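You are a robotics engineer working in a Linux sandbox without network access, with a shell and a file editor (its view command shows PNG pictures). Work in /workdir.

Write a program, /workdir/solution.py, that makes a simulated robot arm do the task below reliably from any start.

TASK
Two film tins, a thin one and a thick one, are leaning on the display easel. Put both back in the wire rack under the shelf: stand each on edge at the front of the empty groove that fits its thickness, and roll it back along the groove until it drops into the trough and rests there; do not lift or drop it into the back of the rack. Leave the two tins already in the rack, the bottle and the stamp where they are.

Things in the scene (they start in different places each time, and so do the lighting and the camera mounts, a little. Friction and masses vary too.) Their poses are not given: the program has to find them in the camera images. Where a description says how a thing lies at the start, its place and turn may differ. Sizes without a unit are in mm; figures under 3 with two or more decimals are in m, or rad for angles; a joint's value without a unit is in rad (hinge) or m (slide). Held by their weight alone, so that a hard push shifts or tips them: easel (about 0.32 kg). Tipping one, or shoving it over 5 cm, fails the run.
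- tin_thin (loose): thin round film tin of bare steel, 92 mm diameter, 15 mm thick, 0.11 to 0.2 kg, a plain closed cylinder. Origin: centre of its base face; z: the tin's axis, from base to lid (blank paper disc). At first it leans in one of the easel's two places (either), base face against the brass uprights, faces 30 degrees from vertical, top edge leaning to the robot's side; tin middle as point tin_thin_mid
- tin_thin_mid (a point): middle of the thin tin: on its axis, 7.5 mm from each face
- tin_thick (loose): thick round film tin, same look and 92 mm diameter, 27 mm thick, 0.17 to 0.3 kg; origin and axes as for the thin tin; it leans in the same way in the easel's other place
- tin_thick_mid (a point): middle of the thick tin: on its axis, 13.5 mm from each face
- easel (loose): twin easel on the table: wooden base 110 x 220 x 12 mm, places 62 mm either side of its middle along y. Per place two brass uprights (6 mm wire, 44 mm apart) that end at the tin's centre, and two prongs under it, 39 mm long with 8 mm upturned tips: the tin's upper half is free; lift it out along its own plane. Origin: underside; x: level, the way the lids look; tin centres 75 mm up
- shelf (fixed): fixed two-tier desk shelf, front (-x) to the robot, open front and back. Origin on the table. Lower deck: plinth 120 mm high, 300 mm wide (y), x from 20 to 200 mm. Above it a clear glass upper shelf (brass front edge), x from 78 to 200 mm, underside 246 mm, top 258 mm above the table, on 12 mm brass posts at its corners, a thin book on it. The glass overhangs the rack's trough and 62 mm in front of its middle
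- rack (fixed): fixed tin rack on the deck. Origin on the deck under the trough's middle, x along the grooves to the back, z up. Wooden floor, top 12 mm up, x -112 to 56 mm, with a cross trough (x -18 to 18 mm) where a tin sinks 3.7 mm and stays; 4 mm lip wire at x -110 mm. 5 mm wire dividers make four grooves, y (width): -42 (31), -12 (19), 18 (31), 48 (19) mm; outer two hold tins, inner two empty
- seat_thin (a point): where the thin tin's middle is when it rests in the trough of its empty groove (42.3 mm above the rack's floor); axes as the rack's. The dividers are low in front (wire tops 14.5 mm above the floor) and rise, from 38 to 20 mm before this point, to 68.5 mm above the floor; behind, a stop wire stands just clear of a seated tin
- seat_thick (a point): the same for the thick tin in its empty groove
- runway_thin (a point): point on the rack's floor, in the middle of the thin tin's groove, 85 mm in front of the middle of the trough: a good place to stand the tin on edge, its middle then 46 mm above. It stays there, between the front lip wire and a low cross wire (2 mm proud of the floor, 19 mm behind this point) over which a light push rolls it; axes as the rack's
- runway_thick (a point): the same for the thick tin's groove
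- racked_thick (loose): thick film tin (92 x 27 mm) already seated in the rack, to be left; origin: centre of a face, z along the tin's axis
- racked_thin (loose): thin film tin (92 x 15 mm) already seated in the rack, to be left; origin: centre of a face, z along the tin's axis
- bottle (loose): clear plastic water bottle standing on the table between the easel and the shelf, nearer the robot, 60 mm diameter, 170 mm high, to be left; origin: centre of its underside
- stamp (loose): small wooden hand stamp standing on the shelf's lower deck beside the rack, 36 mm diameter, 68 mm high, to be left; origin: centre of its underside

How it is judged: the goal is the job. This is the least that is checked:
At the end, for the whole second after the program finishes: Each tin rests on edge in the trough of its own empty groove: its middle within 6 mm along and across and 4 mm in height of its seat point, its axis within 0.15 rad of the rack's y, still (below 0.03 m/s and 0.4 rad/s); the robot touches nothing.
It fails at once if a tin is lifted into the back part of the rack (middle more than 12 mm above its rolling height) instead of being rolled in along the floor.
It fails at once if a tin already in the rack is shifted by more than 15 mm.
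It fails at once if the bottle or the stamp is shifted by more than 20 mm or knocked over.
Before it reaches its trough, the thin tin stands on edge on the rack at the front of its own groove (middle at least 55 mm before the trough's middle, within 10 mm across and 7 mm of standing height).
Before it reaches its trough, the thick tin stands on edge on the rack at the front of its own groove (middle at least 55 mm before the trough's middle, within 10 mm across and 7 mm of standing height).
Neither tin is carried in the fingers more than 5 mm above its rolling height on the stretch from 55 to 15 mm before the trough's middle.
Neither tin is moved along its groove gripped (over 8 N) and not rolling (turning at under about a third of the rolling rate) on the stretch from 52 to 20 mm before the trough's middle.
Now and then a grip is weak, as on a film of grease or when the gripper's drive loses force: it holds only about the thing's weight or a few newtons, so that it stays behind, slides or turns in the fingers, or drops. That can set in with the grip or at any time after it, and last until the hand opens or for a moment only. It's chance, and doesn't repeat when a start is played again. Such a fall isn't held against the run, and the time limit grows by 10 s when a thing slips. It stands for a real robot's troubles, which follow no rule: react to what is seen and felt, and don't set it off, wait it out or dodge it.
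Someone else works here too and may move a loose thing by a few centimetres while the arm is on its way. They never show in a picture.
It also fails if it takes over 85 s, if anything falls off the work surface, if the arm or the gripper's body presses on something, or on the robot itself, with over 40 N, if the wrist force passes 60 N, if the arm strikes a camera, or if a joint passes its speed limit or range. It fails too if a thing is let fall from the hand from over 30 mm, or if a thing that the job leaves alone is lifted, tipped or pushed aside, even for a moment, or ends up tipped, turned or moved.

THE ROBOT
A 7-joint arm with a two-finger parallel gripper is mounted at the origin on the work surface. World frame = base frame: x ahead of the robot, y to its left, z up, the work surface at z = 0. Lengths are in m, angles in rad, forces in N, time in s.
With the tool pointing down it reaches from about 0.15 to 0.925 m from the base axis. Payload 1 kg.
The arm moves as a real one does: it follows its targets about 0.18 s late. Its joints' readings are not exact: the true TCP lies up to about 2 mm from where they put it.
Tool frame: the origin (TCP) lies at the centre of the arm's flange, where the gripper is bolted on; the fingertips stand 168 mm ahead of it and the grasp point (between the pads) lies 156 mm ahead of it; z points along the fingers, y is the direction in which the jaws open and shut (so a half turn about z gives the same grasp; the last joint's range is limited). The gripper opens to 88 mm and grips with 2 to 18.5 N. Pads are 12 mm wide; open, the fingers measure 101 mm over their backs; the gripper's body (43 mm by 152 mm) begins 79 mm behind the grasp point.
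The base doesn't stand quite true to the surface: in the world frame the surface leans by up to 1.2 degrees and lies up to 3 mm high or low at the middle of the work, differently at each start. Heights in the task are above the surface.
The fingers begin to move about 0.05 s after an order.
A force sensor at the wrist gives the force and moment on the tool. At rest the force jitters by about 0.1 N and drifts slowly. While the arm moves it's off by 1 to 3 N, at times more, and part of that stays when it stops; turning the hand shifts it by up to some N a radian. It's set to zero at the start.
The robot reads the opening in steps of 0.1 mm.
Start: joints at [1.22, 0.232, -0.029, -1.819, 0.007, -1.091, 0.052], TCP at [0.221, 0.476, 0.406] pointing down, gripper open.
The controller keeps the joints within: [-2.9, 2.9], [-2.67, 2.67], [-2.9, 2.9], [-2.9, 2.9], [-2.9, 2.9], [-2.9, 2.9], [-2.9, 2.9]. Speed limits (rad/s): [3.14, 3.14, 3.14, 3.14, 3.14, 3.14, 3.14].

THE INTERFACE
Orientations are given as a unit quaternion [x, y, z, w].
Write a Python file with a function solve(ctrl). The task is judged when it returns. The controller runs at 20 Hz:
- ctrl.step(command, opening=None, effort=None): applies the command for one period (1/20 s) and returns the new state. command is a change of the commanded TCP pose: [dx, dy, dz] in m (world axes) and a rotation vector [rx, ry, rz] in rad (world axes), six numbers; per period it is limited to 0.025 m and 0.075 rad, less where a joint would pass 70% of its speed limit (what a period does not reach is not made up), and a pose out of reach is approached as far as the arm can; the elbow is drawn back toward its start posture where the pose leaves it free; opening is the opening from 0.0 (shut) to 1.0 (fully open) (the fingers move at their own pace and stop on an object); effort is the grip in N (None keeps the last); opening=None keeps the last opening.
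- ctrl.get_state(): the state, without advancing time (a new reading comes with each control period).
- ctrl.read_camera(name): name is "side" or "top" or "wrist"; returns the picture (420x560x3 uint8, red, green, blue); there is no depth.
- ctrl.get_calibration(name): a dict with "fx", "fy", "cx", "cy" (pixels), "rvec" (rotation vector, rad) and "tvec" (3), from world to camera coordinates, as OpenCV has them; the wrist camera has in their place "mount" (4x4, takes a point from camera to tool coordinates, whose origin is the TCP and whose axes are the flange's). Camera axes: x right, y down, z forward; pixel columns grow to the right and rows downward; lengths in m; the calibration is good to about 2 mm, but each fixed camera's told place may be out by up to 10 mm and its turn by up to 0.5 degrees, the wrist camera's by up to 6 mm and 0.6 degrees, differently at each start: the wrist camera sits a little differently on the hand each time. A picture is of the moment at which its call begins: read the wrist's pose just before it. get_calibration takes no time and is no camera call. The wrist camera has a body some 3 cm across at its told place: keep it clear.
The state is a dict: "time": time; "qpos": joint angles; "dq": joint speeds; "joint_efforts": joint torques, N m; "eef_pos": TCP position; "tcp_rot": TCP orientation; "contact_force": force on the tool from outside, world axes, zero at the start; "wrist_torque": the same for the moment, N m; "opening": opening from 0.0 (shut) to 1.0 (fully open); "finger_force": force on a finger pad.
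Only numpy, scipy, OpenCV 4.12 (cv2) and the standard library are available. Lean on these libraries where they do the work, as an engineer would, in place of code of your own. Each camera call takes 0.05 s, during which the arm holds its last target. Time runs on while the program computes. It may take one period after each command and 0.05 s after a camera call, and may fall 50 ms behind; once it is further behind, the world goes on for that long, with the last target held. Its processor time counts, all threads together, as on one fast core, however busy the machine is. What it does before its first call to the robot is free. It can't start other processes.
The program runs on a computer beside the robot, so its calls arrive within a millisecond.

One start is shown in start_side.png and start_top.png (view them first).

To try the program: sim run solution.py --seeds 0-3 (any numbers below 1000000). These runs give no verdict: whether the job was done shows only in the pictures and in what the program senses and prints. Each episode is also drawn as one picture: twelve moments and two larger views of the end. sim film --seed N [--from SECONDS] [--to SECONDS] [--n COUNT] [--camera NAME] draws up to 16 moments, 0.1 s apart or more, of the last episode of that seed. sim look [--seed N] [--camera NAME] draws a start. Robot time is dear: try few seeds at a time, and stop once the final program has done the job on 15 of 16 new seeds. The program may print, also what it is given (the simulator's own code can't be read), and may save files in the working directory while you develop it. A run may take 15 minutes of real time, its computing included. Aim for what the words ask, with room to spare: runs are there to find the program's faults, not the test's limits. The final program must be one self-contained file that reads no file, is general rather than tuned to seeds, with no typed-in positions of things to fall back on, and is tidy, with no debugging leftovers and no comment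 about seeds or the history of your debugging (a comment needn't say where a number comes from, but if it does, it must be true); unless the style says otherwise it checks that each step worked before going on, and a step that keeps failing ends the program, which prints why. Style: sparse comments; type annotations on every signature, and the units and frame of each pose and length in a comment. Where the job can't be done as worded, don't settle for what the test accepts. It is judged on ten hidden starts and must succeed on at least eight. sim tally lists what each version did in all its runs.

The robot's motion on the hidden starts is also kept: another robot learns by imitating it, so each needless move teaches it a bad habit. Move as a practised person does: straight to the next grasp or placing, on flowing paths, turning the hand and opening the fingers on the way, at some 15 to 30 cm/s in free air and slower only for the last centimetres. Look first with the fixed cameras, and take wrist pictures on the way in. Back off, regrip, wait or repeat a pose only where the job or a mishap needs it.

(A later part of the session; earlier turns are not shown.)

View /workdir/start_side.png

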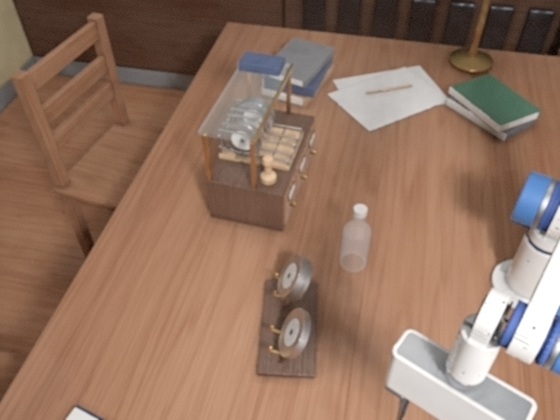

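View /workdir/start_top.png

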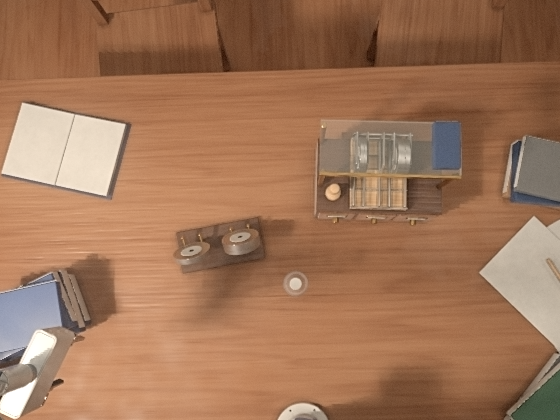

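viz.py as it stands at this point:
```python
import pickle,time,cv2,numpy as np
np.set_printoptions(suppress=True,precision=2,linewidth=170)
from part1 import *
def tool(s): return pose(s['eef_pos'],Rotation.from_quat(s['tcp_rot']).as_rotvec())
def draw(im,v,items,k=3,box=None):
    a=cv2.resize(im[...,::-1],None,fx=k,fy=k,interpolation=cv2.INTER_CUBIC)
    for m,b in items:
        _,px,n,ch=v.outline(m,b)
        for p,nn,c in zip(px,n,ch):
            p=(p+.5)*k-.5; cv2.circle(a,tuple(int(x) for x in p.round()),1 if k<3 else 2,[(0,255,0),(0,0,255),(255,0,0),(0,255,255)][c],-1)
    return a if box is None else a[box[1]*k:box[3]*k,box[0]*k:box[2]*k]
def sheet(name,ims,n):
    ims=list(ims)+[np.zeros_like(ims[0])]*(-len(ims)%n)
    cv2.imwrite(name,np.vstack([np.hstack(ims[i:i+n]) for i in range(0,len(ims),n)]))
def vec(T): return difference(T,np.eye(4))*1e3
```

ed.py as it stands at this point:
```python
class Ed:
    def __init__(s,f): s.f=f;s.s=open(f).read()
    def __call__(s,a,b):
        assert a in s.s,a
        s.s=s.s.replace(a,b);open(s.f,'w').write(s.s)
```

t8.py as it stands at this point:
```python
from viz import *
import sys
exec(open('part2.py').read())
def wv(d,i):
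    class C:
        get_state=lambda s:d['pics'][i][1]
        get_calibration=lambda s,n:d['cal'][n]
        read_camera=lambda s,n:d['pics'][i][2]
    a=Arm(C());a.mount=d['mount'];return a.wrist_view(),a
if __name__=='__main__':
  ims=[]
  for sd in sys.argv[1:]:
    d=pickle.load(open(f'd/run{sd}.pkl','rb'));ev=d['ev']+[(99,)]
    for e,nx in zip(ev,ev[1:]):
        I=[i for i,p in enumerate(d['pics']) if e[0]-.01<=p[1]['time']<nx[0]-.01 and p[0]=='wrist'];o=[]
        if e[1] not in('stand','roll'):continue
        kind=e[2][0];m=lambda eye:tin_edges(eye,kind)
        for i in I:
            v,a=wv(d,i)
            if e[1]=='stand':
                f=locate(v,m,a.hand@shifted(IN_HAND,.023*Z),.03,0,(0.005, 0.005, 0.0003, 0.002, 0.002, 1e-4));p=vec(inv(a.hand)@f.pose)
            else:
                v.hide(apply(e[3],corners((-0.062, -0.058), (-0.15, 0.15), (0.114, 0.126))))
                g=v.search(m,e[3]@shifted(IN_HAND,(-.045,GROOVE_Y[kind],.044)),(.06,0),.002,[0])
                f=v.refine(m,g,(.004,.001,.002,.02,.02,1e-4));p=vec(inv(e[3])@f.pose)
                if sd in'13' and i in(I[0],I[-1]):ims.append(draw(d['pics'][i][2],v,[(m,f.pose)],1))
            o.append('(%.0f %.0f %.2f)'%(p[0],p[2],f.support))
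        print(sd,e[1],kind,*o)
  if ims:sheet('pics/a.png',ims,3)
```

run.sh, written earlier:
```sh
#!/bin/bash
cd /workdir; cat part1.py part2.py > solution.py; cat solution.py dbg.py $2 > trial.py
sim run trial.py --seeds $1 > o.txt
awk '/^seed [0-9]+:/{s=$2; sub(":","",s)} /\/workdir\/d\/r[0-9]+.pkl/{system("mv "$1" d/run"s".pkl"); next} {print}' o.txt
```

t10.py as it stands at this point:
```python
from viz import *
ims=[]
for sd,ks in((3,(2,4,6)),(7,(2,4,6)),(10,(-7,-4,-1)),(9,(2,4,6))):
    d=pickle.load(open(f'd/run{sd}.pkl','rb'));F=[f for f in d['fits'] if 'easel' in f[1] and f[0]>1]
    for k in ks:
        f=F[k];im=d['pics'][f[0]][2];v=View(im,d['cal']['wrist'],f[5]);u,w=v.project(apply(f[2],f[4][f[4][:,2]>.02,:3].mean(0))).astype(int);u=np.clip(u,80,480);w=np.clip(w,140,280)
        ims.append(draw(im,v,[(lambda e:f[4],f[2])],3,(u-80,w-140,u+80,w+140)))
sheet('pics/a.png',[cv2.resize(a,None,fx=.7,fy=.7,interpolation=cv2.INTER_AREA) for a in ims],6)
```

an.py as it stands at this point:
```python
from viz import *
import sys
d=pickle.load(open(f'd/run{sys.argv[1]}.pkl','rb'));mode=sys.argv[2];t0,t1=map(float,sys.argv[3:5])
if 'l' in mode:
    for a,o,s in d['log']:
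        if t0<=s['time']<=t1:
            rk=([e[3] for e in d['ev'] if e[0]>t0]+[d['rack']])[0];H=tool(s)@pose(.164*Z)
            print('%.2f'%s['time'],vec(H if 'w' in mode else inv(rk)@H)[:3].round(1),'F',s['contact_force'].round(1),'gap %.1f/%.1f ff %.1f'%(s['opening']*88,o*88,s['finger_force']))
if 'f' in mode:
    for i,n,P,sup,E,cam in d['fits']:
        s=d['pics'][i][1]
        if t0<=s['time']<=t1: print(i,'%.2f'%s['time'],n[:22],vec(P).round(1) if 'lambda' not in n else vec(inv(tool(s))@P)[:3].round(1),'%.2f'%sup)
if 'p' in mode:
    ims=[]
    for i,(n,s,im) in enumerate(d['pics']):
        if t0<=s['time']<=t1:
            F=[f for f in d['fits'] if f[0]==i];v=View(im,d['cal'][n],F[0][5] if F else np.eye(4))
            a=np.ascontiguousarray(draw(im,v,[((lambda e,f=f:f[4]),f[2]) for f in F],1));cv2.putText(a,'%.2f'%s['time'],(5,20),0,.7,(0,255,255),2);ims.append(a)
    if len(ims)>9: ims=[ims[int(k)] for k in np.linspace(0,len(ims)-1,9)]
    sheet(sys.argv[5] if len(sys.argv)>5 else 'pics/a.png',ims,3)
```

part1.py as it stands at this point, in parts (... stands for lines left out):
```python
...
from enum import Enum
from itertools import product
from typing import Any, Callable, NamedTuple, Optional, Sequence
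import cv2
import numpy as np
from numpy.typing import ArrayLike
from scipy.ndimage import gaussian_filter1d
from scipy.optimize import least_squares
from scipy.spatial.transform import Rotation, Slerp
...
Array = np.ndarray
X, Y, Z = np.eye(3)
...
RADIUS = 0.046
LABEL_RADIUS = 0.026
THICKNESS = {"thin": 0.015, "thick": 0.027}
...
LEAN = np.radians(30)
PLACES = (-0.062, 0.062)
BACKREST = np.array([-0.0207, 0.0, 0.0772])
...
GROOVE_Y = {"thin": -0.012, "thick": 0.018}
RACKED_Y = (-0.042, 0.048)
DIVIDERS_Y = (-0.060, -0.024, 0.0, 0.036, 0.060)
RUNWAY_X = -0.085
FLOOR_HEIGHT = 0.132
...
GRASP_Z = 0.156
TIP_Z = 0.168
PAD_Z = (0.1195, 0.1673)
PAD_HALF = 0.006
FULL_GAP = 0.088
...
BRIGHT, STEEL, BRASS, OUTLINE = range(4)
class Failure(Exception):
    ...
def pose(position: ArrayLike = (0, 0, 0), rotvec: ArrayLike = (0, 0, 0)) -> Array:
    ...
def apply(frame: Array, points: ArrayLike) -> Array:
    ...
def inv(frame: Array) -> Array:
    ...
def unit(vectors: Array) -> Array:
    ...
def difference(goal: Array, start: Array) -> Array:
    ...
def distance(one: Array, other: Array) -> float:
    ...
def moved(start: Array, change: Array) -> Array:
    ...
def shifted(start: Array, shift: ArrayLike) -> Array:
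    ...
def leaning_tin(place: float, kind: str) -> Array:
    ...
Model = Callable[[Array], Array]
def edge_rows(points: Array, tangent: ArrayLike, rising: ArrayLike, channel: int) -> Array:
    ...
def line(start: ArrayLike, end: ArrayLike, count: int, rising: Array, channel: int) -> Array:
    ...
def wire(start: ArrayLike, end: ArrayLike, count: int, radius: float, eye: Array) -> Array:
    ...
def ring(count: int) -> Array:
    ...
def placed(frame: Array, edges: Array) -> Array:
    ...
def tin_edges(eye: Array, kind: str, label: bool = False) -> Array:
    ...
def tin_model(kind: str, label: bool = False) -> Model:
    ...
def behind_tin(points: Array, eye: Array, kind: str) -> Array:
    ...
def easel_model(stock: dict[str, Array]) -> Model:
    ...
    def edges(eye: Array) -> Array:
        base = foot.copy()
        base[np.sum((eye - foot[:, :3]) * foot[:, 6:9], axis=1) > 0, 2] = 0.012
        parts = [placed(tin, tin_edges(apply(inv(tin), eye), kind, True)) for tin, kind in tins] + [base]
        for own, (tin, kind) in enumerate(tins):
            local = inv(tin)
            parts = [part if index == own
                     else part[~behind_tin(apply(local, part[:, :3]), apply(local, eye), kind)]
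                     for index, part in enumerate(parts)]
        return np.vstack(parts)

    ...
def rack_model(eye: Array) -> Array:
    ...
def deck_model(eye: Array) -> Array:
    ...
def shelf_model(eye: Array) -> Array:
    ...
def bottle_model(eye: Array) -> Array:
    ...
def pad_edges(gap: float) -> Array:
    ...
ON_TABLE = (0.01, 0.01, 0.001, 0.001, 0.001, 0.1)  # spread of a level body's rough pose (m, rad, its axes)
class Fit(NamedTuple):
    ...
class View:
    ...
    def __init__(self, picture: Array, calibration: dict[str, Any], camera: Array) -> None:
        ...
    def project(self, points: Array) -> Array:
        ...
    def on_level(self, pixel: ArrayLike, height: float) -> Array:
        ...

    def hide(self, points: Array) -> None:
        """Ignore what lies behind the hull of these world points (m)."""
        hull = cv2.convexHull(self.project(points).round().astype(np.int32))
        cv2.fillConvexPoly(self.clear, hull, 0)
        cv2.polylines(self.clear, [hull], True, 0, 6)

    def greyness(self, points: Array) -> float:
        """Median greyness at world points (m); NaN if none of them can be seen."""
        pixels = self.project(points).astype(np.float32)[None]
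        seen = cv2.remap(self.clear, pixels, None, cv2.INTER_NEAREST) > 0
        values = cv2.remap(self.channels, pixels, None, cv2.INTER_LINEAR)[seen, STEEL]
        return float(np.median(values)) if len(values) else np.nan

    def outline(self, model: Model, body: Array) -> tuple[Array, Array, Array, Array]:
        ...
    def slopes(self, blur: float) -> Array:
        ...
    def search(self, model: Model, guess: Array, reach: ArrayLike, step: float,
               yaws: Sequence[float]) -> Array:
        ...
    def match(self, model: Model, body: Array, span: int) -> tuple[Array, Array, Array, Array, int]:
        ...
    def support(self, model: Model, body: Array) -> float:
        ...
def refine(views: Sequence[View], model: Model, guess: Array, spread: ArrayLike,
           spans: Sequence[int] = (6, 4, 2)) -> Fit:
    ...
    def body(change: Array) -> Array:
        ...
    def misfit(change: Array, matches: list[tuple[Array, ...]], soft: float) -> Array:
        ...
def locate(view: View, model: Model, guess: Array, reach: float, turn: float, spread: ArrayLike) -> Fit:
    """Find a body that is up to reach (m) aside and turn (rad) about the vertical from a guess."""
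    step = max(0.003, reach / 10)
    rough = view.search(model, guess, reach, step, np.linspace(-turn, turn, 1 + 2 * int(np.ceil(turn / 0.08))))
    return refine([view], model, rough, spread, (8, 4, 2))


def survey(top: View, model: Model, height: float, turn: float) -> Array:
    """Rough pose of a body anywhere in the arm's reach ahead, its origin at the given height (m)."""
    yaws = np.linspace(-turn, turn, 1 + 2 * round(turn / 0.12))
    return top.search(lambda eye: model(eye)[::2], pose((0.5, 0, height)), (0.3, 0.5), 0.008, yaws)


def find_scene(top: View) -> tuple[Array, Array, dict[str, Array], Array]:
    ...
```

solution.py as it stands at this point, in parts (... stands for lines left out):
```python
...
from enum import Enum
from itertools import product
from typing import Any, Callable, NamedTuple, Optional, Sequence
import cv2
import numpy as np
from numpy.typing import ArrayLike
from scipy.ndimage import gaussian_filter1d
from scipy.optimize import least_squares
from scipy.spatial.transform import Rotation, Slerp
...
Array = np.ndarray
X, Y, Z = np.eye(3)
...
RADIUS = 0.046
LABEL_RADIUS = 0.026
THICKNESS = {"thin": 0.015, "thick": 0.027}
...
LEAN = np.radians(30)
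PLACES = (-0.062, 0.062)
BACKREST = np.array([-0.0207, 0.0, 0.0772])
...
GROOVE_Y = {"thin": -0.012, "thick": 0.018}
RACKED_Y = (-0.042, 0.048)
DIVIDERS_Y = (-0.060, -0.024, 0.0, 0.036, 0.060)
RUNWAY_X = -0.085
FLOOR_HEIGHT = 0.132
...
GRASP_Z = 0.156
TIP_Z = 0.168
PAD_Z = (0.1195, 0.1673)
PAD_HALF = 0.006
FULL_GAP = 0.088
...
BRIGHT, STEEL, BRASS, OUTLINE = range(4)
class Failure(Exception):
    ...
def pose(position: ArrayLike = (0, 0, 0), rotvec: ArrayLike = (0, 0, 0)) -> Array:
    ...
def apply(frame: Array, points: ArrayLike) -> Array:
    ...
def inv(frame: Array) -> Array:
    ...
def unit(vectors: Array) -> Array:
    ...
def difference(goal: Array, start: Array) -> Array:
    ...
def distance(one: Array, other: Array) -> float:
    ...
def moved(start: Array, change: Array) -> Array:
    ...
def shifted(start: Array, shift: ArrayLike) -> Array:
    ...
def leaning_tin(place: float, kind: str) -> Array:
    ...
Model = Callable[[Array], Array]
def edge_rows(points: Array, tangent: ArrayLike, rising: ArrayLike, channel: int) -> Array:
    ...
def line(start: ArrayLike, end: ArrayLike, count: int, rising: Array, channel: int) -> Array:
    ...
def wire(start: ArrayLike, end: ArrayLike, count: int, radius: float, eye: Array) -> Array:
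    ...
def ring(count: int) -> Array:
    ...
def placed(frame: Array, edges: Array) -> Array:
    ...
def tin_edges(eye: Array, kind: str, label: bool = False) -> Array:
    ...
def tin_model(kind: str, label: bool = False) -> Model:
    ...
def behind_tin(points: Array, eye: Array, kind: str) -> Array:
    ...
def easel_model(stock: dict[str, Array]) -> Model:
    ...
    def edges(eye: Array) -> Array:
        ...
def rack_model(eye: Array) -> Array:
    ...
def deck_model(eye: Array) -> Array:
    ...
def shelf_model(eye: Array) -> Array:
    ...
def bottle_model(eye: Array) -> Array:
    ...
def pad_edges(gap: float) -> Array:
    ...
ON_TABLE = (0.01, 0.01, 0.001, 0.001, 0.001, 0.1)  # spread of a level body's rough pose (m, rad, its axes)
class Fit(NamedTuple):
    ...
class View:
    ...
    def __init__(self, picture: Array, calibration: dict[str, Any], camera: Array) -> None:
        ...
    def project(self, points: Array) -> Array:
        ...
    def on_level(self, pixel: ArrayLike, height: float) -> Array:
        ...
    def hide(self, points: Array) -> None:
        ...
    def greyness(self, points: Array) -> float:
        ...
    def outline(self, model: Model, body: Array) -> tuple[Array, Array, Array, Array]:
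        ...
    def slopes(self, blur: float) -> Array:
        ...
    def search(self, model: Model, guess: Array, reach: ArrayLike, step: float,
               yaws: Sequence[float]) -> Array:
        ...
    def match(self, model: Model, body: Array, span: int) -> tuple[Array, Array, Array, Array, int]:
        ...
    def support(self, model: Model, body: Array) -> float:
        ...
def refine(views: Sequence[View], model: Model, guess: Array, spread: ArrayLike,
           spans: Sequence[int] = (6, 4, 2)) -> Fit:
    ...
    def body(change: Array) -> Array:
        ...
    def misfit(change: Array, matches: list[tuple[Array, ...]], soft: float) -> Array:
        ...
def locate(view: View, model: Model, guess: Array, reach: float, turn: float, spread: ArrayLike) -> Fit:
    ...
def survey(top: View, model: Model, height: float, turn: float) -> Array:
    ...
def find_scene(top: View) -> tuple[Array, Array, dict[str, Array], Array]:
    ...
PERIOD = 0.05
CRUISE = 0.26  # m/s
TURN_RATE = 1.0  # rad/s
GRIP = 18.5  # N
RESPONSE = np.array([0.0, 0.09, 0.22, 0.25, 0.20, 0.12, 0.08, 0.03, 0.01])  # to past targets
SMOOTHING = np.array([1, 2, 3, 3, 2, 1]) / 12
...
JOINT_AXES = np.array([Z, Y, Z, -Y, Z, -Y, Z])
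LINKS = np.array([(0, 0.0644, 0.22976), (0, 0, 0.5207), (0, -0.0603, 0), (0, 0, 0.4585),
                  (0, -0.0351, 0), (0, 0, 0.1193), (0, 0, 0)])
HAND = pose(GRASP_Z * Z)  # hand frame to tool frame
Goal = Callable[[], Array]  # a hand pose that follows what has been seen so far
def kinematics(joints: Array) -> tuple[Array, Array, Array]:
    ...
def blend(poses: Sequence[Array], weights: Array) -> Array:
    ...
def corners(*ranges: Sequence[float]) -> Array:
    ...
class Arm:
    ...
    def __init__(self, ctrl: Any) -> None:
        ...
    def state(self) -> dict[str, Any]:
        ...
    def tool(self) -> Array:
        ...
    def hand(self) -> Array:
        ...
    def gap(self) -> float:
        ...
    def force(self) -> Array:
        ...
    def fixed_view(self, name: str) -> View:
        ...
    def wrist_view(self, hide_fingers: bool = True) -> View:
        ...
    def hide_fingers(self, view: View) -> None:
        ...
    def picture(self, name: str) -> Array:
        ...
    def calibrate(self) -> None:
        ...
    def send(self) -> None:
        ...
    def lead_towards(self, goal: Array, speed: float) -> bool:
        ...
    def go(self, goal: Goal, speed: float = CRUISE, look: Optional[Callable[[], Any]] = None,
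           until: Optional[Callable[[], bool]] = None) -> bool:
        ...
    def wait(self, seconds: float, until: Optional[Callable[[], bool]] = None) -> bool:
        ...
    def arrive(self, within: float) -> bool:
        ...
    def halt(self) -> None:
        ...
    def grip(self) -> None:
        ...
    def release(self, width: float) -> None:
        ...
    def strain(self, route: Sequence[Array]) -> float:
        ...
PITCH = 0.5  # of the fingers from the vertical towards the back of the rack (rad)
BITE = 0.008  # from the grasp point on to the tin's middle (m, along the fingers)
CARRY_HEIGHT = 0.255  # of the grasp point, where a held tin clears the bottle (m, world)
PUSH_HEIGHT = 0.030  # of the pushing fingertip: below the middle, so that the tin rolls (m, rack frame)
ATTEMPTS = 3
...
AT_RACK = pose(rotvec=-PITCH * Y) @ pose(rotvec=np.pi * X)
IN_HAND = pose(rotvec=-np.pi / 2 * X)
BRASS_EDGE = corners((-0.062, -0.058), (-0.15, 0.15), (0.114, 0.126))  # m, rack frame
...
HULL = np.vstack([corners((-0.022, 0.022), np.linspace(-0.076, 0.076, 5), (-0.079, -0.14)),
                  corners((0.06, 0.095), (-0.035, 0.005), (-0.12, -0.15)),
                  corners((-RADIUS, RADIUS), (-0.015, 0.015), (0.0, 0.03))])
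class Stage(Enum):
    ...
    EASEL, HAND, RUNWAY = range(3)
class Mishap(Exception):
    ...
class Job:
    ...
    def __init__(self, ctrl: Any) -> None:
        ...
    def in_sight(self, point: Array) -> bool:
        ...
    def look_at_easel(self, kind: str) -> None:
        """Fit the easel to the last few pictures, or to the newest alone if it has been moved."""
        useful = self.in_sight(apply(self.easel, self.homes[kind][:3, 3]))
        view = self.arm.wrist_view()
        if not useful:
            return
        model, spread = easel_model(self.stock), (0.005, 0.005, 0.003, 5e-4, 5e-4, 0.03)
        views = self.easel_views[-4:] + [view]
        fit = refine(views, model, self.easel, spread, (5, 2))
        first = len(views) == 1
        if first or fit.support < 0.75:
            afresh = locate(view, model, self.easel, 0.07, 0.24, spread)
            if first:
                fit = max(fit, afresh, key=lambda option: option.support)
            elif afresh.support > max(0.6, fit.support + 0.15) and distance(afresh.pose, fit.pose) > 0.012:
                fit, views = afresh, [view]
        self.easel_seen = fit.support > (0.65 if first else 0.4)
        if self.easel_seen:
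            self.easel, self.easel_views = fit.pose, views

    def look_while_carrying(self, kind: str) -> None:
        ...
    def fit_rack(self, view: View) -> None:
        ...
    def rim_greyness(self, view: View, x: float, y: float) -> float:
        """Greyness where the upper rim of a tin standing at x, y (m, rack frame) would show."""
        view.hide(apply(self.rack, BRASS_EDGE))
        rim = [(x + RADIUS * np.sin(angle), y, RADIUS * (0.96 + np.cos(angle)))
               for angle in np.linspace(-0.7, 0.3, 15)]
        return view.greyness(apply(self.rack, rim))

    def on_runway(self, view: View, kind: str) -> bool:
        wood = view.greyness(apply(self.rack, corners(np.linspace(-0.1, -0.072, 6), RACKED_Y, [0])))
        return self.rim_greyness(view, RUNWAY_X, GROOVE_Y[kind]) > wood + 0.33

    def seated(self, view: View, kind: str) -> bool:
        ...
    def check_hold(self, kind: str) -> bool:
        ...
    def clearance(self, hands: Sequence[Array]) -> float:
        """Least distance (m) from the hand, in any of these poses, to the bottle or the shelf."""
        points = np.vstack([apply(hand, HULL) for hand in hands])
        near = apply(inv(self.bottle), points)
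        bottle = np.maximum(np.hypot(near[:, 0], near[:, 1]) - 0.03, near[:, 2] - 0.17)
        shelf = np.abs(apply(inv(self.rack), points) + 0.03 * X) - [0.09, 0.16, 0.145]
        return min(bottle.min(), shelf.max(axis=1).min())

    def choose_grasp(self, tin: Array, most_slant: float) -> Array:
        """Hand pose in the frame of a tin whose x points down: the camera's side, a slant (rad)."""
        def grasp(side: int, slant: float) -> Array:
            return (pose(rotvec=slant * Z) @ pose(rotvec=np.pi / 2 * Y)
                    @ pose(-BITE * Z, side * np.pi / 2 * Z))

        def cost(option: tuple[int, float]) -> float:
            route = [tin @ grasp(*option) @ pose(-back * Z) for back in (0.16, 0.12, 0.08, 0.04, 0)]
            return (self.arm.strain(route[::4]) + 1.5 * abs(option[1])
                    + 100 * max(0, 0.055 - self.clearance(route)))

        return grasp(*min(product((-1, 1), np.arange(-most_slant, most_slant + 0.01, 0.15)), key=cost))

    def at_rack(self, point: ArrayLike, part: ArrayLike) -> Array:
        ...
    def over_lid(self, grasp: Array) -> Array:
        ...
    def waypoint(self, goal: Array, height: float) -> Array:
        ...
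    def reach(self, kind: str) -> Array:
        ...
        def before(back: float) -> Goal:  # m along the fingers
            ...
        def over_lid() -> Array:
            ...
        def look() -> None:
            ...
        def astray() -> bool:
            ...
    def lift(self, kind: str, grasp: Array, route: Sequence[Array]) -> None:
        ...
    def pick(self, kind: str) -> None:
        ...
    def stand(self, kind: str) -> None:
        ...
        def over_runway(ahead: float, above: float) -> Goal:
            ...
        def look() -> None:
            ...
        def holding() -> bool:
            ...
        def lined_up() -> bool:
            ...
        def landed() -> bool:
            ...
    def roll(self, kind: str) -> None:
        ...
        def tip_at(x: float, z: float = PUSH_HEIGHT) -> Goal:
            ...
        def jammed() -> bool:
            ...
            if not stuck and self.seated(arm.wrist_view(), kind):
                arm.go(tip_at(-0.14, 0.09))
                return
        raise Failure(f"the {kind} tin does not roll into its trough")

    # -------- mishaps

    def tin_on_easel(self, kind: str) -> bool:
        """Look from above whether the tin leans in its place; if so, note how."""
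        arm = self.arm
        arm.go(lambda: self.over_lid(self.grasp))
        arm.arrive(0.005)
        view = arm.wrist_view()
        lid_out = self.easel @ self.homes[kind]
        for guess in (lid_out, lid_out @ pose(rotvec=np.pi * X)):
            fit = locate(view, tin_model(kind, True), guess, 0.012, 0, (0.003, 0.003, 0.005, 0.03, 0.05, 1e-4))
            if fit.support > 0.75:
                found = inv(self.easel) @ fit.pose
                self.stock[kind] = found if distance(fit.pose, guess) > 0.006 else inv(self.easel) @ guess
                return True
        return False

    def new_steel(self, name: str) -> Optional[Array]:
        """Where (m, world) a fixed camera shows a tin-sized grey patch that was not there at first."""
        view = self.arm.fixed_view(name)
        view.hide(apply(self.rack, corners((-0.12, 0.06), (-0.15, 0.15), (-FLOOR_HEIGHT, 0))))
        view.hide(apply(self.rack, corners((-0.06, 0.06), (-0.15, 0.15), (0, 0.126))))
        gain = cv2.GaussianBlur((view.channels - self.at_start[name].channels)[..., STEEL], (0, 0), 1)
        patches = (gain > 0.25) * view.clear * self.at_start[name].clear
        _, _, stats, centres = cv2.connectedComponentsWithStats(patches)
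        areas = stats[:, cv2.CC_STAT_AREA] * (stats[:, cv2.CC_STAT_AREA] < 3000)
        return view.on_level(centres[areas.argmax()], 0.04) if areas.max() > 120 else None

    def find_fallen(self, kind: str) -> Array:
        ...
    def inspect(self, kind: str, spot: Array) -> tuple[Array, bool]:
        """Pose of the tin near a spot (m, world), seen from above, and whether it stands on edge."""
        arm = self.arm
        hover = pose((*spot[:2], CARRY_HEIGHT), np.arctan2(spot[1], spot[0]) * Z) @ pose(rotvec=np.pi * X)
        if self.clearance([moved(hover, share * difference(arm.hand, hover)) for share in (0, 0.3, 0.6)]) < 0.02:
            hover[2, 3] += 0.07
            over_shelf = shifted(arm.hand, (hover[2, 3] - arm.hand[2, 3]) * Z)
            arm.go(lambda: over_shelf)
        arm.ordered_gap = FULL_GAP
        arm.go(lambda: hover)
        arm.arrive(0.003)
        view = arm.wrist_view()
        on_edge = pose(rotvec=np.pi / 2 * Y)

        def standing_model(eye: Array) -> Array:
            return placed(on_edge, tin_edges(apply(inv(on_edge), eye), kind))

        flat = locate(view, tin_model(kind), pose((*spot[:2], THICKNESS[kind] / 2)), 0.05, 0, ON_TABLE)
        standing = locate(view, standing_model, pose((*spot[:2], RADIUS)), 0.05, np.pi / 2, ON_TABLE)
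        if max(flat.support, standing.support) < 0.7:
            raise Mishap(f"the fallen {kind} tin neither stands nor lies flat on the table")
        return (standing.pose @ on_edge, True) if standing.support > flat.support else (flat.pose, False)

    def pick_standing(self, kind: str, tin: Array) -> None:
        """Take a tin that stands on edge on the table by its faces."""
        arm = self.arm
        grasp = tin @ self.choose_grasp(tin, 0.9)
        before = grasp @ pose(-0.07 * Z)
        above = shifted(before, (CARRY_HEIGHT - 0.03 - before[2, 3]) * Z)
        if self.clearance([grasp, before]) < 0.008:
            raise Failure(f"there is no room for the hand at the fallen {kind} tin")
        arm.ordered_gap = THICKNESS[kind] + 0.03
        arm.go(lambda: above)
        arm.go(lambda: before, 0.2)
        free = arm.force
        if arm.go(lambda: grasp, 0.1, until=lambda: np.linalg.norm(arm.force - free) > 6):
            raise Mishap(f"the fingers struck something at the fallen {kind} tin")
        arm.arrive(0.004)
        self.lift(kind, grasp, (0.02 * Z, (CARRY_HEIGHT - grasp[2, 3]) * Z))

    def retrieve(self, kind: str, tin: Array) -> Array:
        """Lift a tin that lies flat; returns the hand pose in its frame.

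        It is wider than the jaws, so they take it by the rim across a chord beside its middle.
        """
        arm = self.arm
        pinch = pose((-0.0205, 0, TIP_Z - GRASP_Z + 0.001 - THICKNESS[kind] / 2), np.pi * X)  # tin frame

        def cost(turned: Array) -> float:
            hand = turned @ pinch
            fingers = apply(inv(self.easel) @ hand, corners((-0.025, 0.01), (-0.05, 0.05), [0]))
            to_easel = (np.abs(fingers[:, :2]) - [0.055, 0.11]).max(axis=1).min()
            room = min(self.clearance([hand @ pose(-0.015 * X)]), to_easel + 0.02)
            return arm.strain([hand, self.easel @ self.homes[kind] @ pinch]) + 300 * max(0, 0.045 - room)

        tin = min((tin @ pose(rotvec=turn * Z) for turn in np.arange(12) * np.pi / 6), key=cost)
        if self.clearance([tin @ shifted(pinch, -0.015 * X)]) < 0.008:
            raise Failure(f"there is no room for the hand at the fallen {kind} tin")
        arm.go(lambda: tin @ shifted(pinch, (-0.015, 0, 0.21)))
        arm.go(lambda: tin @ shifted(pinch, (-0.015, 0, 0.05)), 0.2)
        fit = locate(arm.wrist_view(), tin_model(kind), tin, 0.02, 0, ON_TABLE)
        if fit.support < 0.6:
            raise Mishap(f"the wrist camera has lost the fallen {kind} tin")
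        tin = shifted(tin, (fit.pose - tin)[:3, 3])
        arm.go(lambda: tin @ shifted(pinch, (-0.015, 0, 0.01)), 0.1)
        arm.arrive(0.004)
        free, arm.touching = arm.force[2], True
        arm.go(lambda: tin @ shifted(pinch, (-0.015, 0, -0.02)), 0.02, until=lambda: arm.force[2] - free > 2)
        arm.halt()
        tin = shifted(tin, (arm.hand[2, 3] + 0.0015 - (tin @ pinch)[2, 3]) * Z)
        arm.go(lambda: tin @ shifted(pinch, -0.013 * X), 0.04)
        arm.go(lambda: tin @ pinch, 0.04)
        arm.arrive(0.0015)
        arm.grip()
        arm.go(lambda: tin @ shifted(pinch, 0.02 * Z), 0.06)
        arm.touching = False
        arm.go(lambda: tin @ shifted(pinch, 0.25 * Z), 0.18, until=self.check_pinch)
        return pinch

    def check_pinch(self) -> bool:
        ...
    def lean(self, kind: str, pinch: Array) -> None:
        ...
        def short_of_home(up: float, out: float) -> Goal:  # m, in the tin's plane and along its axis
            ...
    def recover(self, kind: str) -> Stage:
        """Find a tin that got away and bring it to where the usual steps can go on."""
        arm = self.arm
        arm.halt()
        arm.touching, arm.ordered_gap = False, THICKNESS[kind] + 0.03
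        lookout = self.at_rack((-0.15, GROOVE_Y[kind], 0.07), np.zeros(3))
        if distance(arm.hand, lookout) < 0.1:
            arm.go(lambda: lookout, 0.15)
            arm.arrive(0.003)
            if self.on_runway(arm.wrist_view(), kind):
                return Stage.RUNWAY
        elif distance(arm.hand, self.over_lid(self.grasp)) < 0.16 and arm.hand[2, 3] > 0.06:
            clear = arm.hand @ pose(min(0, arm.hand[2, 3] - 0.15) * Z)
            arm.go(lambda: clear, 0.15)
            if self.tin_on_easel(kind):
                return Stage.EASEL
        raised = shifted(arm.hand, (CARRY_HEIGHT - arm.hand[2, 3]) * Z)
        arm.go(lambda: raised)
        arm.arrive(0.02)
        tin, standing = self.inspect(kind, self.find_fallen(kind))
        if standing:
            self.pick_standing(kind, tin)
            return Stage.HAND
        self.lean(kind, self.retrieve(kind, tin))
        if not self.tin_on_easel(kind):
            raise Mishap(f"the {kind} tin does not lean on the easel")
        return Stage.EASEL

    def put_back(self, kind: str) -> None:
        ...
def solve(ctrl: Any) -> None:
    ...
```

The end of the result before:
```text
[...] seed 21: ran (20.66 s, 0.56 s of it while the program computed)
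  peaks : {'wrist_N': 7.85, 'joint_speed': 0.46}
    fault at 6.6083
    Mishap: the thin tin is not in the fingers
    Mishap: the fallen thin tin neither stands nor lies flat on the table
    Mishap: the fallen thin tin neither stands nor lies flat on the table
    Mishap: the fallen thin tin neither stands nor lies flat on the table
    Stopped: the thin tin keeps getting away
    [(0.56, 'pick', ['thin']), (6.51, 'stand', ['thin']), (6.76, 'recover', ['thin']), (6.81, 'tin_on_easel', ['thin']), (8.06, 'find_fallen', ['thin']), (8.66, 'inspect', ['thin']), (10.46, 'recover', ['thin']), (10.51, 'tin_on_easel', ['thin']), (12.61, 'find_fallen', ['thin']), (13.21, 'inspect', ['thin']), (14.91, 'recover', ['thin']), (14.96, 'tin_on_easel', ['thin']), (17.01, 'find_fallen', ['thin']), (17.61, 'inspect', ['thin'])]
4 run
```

```bash
cd /workdir; cat > pk.py <<'E'
from viz import *
import sys
ims=[]
for a in sys.argv[1:]:
    sd,n,t=a.split(':');d=pickle.load(open(f'd/run{sd}.pkl','rb'));i=min((i for i,p in enumerate(d['pics']) if p[0][0]==n),key=lambda i:abs(d['pics'][i][1]['time']-float(t)));n,s,im=d['pics'][i]
    F=[f for f in d['fits'] if f[0]==i];v=View(im,d['cal'][n],F[0][5] if F else np.eye(4));print(a,[(vec(f[2])[:3].round(),round(f[3],2)) for f in F])
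    b=np.ascontiguousarray(draw(im,v,[((lambda e,f=f:f[4]),f[2]) for f in F],1));cv2.putText(b,sd+' %.2f'%s['time'],(5,20),0,.7,(0,255,255),2);ims.append(b)
sheet('pics/a.png',ims,3)
E
python3 pk.py 17:w:11.2 17:w:24.3 17:s:31 19:w:8.3 19:s:6.9 12:w:11 21:w:10.4 21:s:8.6 18:w:7.7; python3 an.py 17 lw 14.3 22 | awk 'NR%4==0'; sim film --seed 17 --from 15 --to 23 --n 12 --camera wrist
```

View /workdir/pics/a.png

```text
17:w:11.2 [(array([ 433., -234.,    8.]), 0.94), (array([ 468., -230.,   46.]), 0.41)]
17:w:24.3 [(array([ 491., -206.,   76.]), 0.34), (array([ 491., -206.,   76.]), 0.61)]
17:s:31 []
19:w:8.3 [(array([475., 331.,  14.]), 0.44), (array([462., 348.,  46.]), 0.57)]
19:s:6.9 []
12:w:11 [(array([385., -21.,   7.]), 0.61), (array([415.,  28.,  46.]), 0.76)]
21:w:10.4 [(array([ 436., -129.,    8.]), 0.61), (array([ 435., -146.,   46.]), 0.24)]
21:s:8.6 []
18:w:7.7 [(array([376., 282.,  14.]), 0.33), (array([360., 292.,  46.]), 1.0)]
14.47 [ 396.1 -233.     0.7] F [-1.   1.8 19.3] gap 88.1/88.0 ff 9.6
14.67 [ 396.  -232.9    1. ] F [ 0.3 -1.   3.5] gap 88.1/88.0 ff 1.6
14.87 [ 401.9 -232.8    1.5] F [ 1.2 -0.5 -0. ] gap 88.1/88.0 ff 0.0
15.07 [ 409.1 -232.8    1.8] F [ 1.  -0.8  0.4] gap 88.1/88.0 ff 0.2
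15.27 [ 410.8 -232.6    1.9] F [ 0.9 -0.3  0.1] gap 88.1/88.0 ff 0.1
15.47 [ 411.  -232.8    2. ] F [ 1.1 -0.4  0. ] gap 88.1/88.0 ff 0.0
15.67 [ 411.2 -232.9    2.1] F [ 1.1 -0.3  0. ] gap 88.1/88.0 ff 0.0
15.87 [ 411.1 -233.     2.1] F [1.  0.2 0. ] gap 84.3/0.0 ff 17.7
16.07 [ 410.8 -232.8    2.2] F [ 1.  -0.5 -0.3] gap 84.2/0.0 ff 17.4
16.27 [ 410.2 -232.4    7.9] F [ 1.  -0.2 -1.9] gap 84.2/0.0 ff 17.4
16.47 [ 410.8 -232.7   22.5] F [ 1.6 -0.3 -2. ] gap 84.2/0.0 ff 17.4
16.67 [ 410.5 -232.8   50.6] F [-0.1 -0.4 -0.7] gap 84.2/0.0 ff 17.6
16.87 [ 411.8 -233.1   85.5] F [ 1.2 -0.1 -1.4] gap 84.2/0.0 ff 17.4
17.07 [ 411.8 -233.1  120.8] F [ 0.   0.3 -1.4] gap 84.2/0.0 ff 17.4
17.27 [ 411.8 -233.1  156. ] F [ 1.6 -0.  -1.6] gap 84.2/0.0 ff 17.4
17.47 [ 411.8 -233.1  191.3] F [ 1.3 -0.6 -1. ] gap 84.2/0.0 ff 17.4
17.67 [ 411.6 -233.2  226.3] F [ 0.6 -0.3 -1.2] gap 84.2/0.0 ff 17.4
17.87 [ 413.  -232.9  250.8] F [ 0.6 -0.4 -0.4] gap 84.2/0.0 ff 17.4
18.07 [ 421.  -228.   257.2] F [ 1.5 -0.3 -1.5] gap 84.2/0.0 ff 17.3
18.27 [ 429.5 -223.1  260.7] F [ 1.3 -0.6 -1.7] gap 84.2/0.0 ff 17.3
18.47 [ 438.2 -218.2  264.4] F [ 1.2 -0.3 -1.8] gap 84.2/0.0 ff 17.2
18.67 [ 447.  -213.4  268.1] F [ 0.1 -0.8 -0.7] gap 84.2/0.0 ff 17.2
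18.87 [ 455.5 -209.3  260.7] F [ 0.2  0.1 -1.5] gap 84.2/0.0 ff 17.2
19.07 [ 459.9 -207.7  230.9] F [ 0.1 -0.3 -2.4] gap 84.2/0.0 ff 17.2
19.27 [ 460.8 -207.7  192.6] F [ 0.1 -0.5 -1.2] gap 84.2/0.0 ff 17.2
19.47 [ 461.9 -207.5  156.6] F [-0.3 -0.5 -2. ] gap 84.2/0.0 ff 17.2
19.67 [ 463.2 -207.4  134.4] F [ 0.5  0.2 -1.6] gap 84.2/0.0 ff 17.2
19.87 [ 464.  -207.2  118.4] F [ 0.4 -0.6 -2.5] gap 84.2/0.0 ff 17.2
20.07 [ 465.3 -207.3  109.1] F [-0.1 -0.5 -1.8] gap 84.2/0.0 ff 17.2
20.27 [ 466.2 -207.6  107.1] F [ 0.2 -0.2 -1.4] gap 84.2/0.0 ff 17.2
20.47 [ 467.8 -207.4  103.7] F [ 0.2 -0.3 -1.6] gap 84.2/0.0 ff 17.2
20.67 [ 469.8 -207.2   99.2] F [ 0.2 -0.  -1.6] gap 84.2/0.0 ff 17.2
20.87 [ 471.9 -207.1   94.8] F [ 0.  -0.5 -1.7] gap 84.2/0.0 ff 17.2
21.07 [ 473.1 -207.3   91.6] F [-1.4 -0.   2.3] gap 84.2/88.0 ff 17.9
21.27 [ 473.7 -206.6   90.8] F [ 0.3 -0.5 -0.3] gap 87.9/88.0 ff 0.0
21.47 [ 473.2 -206.5   91.4] F [ 0.4 -0.5 -0.3] gap 88.1/88.0 ff 0.0
21.67 [ 472.1 -206.7   94.1] F [ 0.5 -0.1 -0.7] gap 88.1/88.0 ff 0.0
21.87 [ 464.9 -207.5  111.1] F [-0.2 -0.3 -0.9] gap 88.1/88.0 ff 0.0
picture: /workdir/pics/part_1_17.png
```

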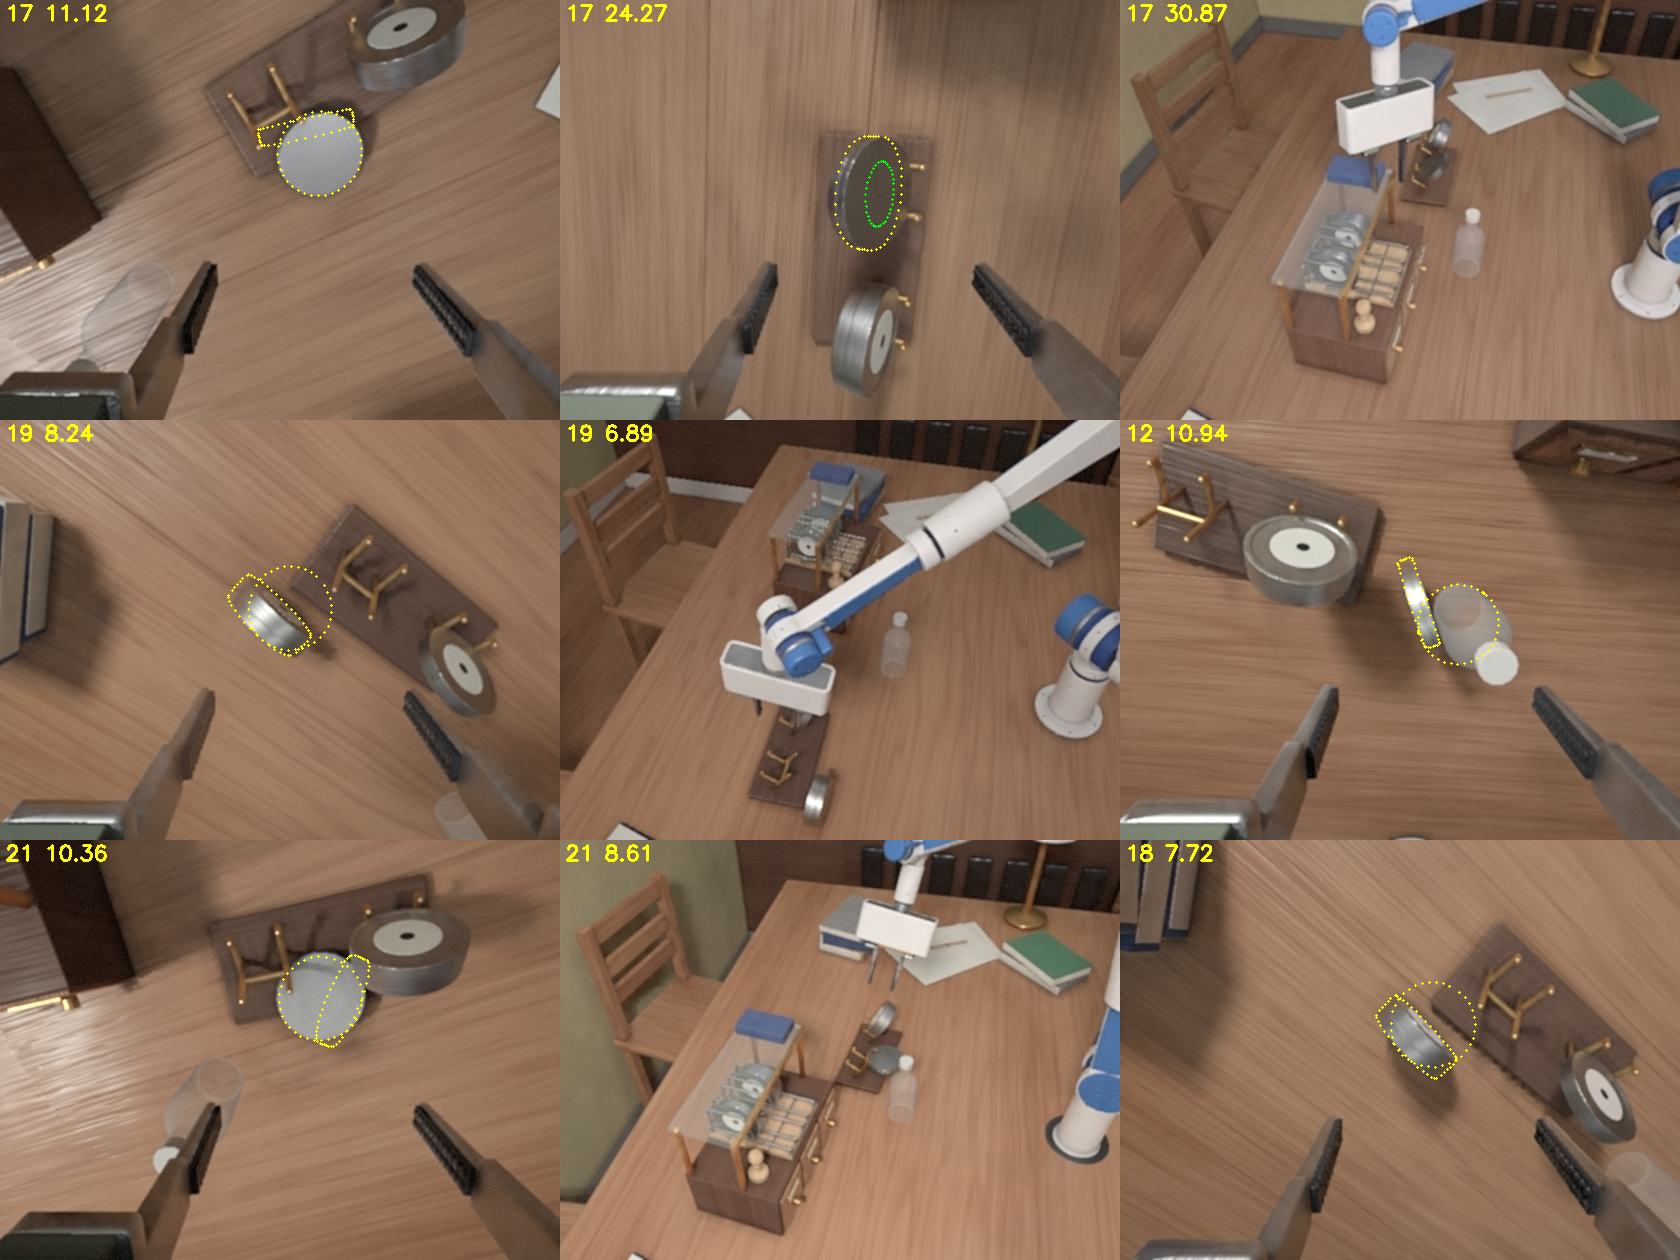

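```bash
cd /workdir; python3 - <<'E'
from ed import Ed
Ed('part1.py')("def survey(",'''def polish(view: View, model: Model, guess: Array, spread: ArrayLike) -> Fit:
    """Best fit from starts a few mm around a guess, for bare steel that mirrors its surroundings."""
    nudges = product((0, -0.006, 0.006), (0, -0.006, 0.006, -0.012, 0.012), [0])
    return max((refine([view], model, guess @ pose(nudge), spread, (4, 2)) for nudge in nudges),
               key=lambda fit: fit.support)


def survey(''')
rep=Ed('part2.py');s=rep.s
rep(s[s.index("        flat = locate(view"):s.index("    def pick_standing")],'''        def fit_at(model: Model, height: float, turn: float) -> Fit:  # m above the table, rad
            guess = pose((*spot[:2], self.table_height(spot) + height))
            return polish(view, model, locate(view, model, guess, 0.05, turn, ON_TABLE).pose, ON_TABLE)

        standing = fit_at(standing_model, RADIUS, np.pi / 2)
        flat = fit_at(tin_model(kind), THICKNESS[kind] / 2, 0)
        if self.beside_easel(flat.pose[:3, 3]) < 0:
            flat = fit_at(tin_model(kind), EASEL_BASE[2] + THICKNESS[kind] / 2, 0)
        if max(flat.support, standing.support) < 0.7:
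            raise Failure(f"the fallen {kind} tin neither stands on edge nor lies flat")
        return (standing.pose @ on_edge, True) if standing.support > flat.support else (flat.pose, False)

''')
rep('''    def choose_grasp''','''    def beside_easel(self, points: Array) -> float:
        """Least level distance (m) from world points (m) to the easel's base; negative over it."""
        return (np.abs(apply(inv(self.easel), points)) - EASEL_BASE / 2)[..., :2].max(axis=-1).min()

    def table_height(self, point: Array) -> float:
        """World z (m) of the table near a world point (m), between that at the easel and the rack."""
        weights = [1 / (0.01 + np.linalg.norm(body[:2, 3] - point[:2])) for body in (self.easel, self.rack)]
        return np.average([self.easel[2, 3], self.rack[2, 3] - FLOOR_HEIGHT], weights=weights)

    def choose_grasp''')
rep('''            fingers = apply(inv(self.easel) @ hand, corners((-0.025, 0.01), (-0.05, 0.05), [0]))
            to_easel = (np.abs(fingers[:, :2]) - [0.055, 0.11]).max(axis=1).min()
''','''            to_easel = self.beside_easel(apply(hand, corners((-0.025, 0.01), (-0.05, 0.05), [0])))
''')
s=rep.s
rep(s[s.index("        arm.go(lambda: tin @ shifted(pinch, (-0.015, 0, 0.01))"):s.index("        arm.go(lambda: tin @ shifted(pinch, -0.013")],'''        arm.go(lambda: tin @ shifted(pinch, (-0.015, 0, 0.014)), 0.1)
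        arm.arrive(0.004)
        free, arm.touching = arm.force[2], True
        arm.go(lambda: tin @ shifted(pinch, (-0.015, 0, -0.011)), 0.018, until=lambda: arm.force[2] - free > 2)
        arm.halt()
        tin = shifted(tin, (arm.hand[2, 3] + 0.0015 - (tin @ pinch)[2, 3]) * Z)
''')
s=rep.s
rep(s[s.index("        lid_out = self.easel @"):s.index("    def new_steel")],'''        easel = locate(view, easel_model(self.stock), self.easel, 0.02, 0.08, ON_TABLE)
        if easel.support > view.support(easel_model(self.stock), self.easel) + 0.15:
            self.easel = easel.pose
        for home, least in ((self.homes[kind], 0.7), (self.homes[kind] @ pose(rotvec=np.pi * X), 0.6)):
            fit = polish(view, tin_model(kind, True), self.easel @ home, (0.003, 0.003, 0.005, 0.03, 0.05, 1e-4))
            found = inv(self.easel) @ fit.pose
            if fit.support > least:
                self.stock[kind] = found if fit.support > 0.8 and distance(found, home) > 0.008 else home
                return True
        return False

''')
e=Ed('part1.py');e("PLACES =","EASEL_BASE = np.array([0.110, 0.220, 0.012])\nPLACES =");e("> 0, 2] = 0.012","> 0, 2] = EASEL_BASE[2]")
E
cat > t14.py <<'E'
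from t8 import *
for sd in(16,20,17,18,19,21):
    d=pickle.load(open(f'd/run{sd}.pkl','rb'));ev=d['ev']
    for e in ev:
        if e[1]=='tin_on_easel' or (sd in(16,20) and e[1]=='recover'):
            i=min(i for i,p in enumerate(d['pics']) if p[1]['time']>e[0]);v,a=wv(d,i);k=e[2][0]
            h=min((e[4]@leaning_tin(p,k) for p in PLACES),key=lambda T:distance(T,a.hand))
            print(sd,e[0],[(round(f.support,2),vec(inv(h)@f.pose)[:3].round()) for f in[polish(v,tin_model(k,True),g,(0.003, 0.003, 0.005, 0.03, 0.05, 1e-4)) for g in(h,h@pose(rotvec=np.pi*X))]+[refine([v],tin_model(k,True),g,(0.001, 0.001, 0.003, 0.02, 0.05, 1e-4)) for g in(h,h@pose(rotvec=np.pi*X))]])
E
python3 t14.py
```

```text
16 4.39 [(1.0, array([-1.,  1.,  0.])), (1.0, array([-2.,  2.,  1.])), (1.0, array([-0.,  1., -0.])), (1.0, array([-0.,  1.,  0.]))]
20 4.24 [(1.0, array([ 1., -0., -0.])), (1.0, array([-1.,  0.,  1.])), (1.0, array([ 0., -0.,  0.])), (1.0, array([-0.,  0.,  1.]))]
17 6.72 [(0.3, array([-5., -0.,  1.])), (0.24, array([ 0., -1.,  2.])), (0.29, array([ 0., -0., -0.])), (0.28, array([ 0., -1.,  3.]))]
17 21.92 [(0.28, array([5., 0., 4.])), (0.5, array([5., 0., 4.])), (0.24, array([0., 1., 1.])), (0.43, array([0., 1., 1.]))]
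17 24.37 [(0.27, array([ 7., -0.,  2.])), (0.48, array([ 7., -0.,  2.])), (0.21, array([1., 1., 3.])), (0.37, array([1., 1., 3.]))]
18 4.62 [(0.24, array([  5., -11.,   2.])), (0.39, array([  5., -11.,   2.])), (0.09, array([-0., -0., -1.])), (0.2, array([-0., -1.,  4.]))]
19 4.69 [(0.21, array([  0., -13.,   1.])), (0.37, array([  5., -10.,   4.])), (0.07, array([-0.,  0., -2.])), (0.07, array([0., 0., 1.]))]
19 8.39 [(0.22, array([ -7., -12.,   3.])), (0.3, array([-7., -6., -3.])), (0.12, array([-0., -0., -0.])), (0.09, array([0., 0., 0.]))]
19 12.09 [(0.23, array([ -9., -12.,   2.])), (0.35, array([ -8., -12.,   1.])), (0.1, array([-0.,  0., -1.])), (0.09, array([0., 0., 0.]))]
21 6.81 [(0.49, array([1., 7., 1.])), (0.59, array([4., 9., 2.])), (0.46, array([-1.,  2., -2.])), (0.43, array([-0.,  0., -1.]))]
21 10.51 [(0.45, array([ 1.,  7., -0.])), (0.46, array([-7.,  1.,  1.])), (0.41, array([-2.,  2., -2.])), (0.26, array([-0.,  0., -0.]))]
21 14.96 [(0.48, array([-6.,  1.,  1.])), (0.52, array([-7.,  2.,  1.])), (0.44, array([-2.,  3.,  0.])), (0.37, array([-2.,  3., -0.]))]
```

```bash
cd /workdir; python3 - <<'E'
from ed import Ed
e=Ed('part1.py')
e('''    def greyness(self, points: Array) -> float:
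        """Median greyness at''','''    def sample(self, points: Array, channel: int) -> float:
        """A channel's median at''');e("[seen, STEEL]","[seen, channel]")
e("\n# Rack (m","UPRIGHTS_Y = (-0.022, 0.022)\n\n# Rack (m")
rep=Ed('part2.py')
rep("view.greyness(apply(self.rack, rim))","view.sample(apply(self.rack, rim), STEEL)")
rep("view.greyness(apply(self.rack, corners(np.linspace(-0.1, -0.072, 6), RACKED_Y, [0])))","view.sample(apply(self.rack, corners(np.linspace(-0.1, -0.072, 6), RACKED_Y, [0])), STEEL)")
rep("""        for home, least in ((self.homes[kind], 0.7), (self.homes[kind] @ pose(rotvec=np.pi * X), 0.6)):
""","""        uprights = corners(np.linspace(0.003, 0.025, 8), UPRIGHTS_Y, [-THICKNESS[kind] / 2 - 0.003])  # m, tin frame
        if view.sample(apply(self.easel @ self.homes[kind], uprights), BRASS) > 0.15:
            return False
        # With its bare base outward, a tin shows much less of an outline.
        for home, least in ((self.homes[kind], 0.7), (self.homes[kind] @ pose(rotvec=np.pi * X), 0.4)):
""")
rep("(0.65 if first else 0.4)","(0.6 if first else 0.4)")
e=Ed('t14.py');e("print(sd,e[0],[","print(sd,e[0],round(v.sample(apply(h,corners(np.linspace(0.003, 0.025, 8), UPRIGHTS_Y, [-THICKNESS[k] / 2 - 0.003])),BRASS),2));([")
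E
python3 t14.py; ./run.sh 17,19,21,22,23 fc.py
```

```text
16 4.39 -0.03
20 4.24 -0.1
17 6.72 -0.05
17 21.92 0.02
17 24.37 0.02
18 4.62 -0.02
19 4.69 -0.07
19 8.39 -0.06
19 12.09 -0.06
21 6.81 -0.13
21 10.51 -0.14
21 14.96 -0.12
seed 17: ran (40.43 s, 1.18 s of it while the program computed)
  peaks : {'wrist_N': 12.98, 'joint_speed': 0.66}
    fault at 6.4167
    Mishap: the thin tin is not in the fingers
     release [ -98.1 -382.7  -39.7] held [0. 0. 8.] dF [-1.8  0.4  3.3]
    Mishap: the thin tin is not in the fingers
    Stopped: the fallen thin tin is not to be seen at rest on the table within reach
    [(0.52, 'pick', ['thin']), (6.32, 'stand', ['thin']), (6.57, 'recover', ['thin']), (6.62, 'tin_on_easel', ['thin']), (8.05, 'find_fallen', ['thin']), (8.65, 'inspect', ['thin']), (11.46, 'retrieve', ['thin']), (17.76, 'lean', ['thin']), (22.11, 'tin_on_easel', ['thin']), (24.68, 'pick', ['thin']), (30.73, 'recover', ['thin']), (32.12, 'find_fallen', ['thin'])]
seed 19: ran (9.57 s, 0.88 s of it while the program computed)
  peaks : {'wrist_N': 3.45, 'joint_speed': 0.44}
    fault at 4.5917
    Mishap: the thick tin is not in the fingers
    Stopped: the fallen thick tin neither stands on edge nor lies flat
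    [(0.59, 'pick', ['thick']), (4.59, 'stand', ['thick']), (4.74, 'recover', ['thick']), (4.79, 'tin_on_easel', ['thick']), (6.12, 'find_fallen', ['thick']), (6.72, 'inspect', ['thick'])]
seed 21: ran (19.26 s, 1.01 s of it while the program computed)
  peaks : {'wrist_N': 7.65, 'joint_speed': 0.49}
    fault at 6.4417
    Mishap: the thin tin is not in the fingers
    Mishap: the thin tin is not in the fingers
    Mishap: the thin tin is not in the fingers
    Mishap: the thin tin is not in the fingers
    Stopped: the thin tin keeps getting away
    [(0.54, 'pick', ['thin']), (6.44, 'stand', ['thin']), (6.59, 'recover', ['thin']), (6.64, 'tin_on_easel', ['thin']), (7.62, 'pick', ['thin']), (10.07, 'recover', ['thin']), (10.47, 'tin_on_easel', ['thin']), (11.55, 'pick', ['thin']), (14.05, 'recover', ['thin']), (14.45, 'tin_on_easel', ['thin']), (15.51, 'pick', ['thin'])]
seed 22: ran (30.26 s, 1.46 s of it while the program computed)
  peaks : {'wrist_N': 12.88, 'joint_speed': 0.48}
    fault at 4.2667
    Mishap: the thick tin is not in the fingers
     release [-234.7  439.   -31.3] held [0. 0. 8.] dF [-1.7 -1.   2.5]
    Mishap: the thick tin is not in the fingers
    Stopped: the fallen thick tin neither stands on edge nor lies flat
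    [(0.47, 'pick', ['thick']), (4.17, 'stand', ['thick']), (4.42, 'recover', ['thick']), (4.47, 'tin_on_easel', ['thick']), (5.94, 'find_fallen', ['thick']), (6.54, 'inspect', ['thick']), (8.2, 'retrieve', ['thick']), (15.25, 'lean', ['thick']), (19.8, 'tin_on_easel', ['thick']), (21.99, 'pick', ['thick']), (24.39, 'recover', ['thick']), (24.84, 'tin_on_easel', ['thick']), (26.32, 'find_fallen', ['thick']), (26.92, 'inspect', ['thick'])]
seed 23: ran (18.83 s, 1.03 s of it while the program computed)
  peaks : {'wrist_N': 7.62, 'joint_speed': 0.49}
    fault at 6.0667
    Mishap: the thick tin is not in the fingers
    Mishap: the thick tin is not in the fingers
    Mishap: the thick tin is not in the fingers
    Mishap: the thick tin is not in the fingers
    Stopped: the thick tin keeps getting away
    [(0.52, 'pick', ['thick']), (5.97, 'stand', ['thick']), (6.22, 'recover', ['thick']), (6.27, 'tin_on_easel', ['thick']), (7.22, 'pick', ['thick']), (9.78, 'recover', ['thick']), (10.12, 'tin_on_easel', ['thick']), (11.2, 'pick', ['thick']), (13.65, 'recover', ['thick']), (14.0, 'tin_on_easel', ['thick']), (15.08, 'pick', ['thick'])]
5 run
```

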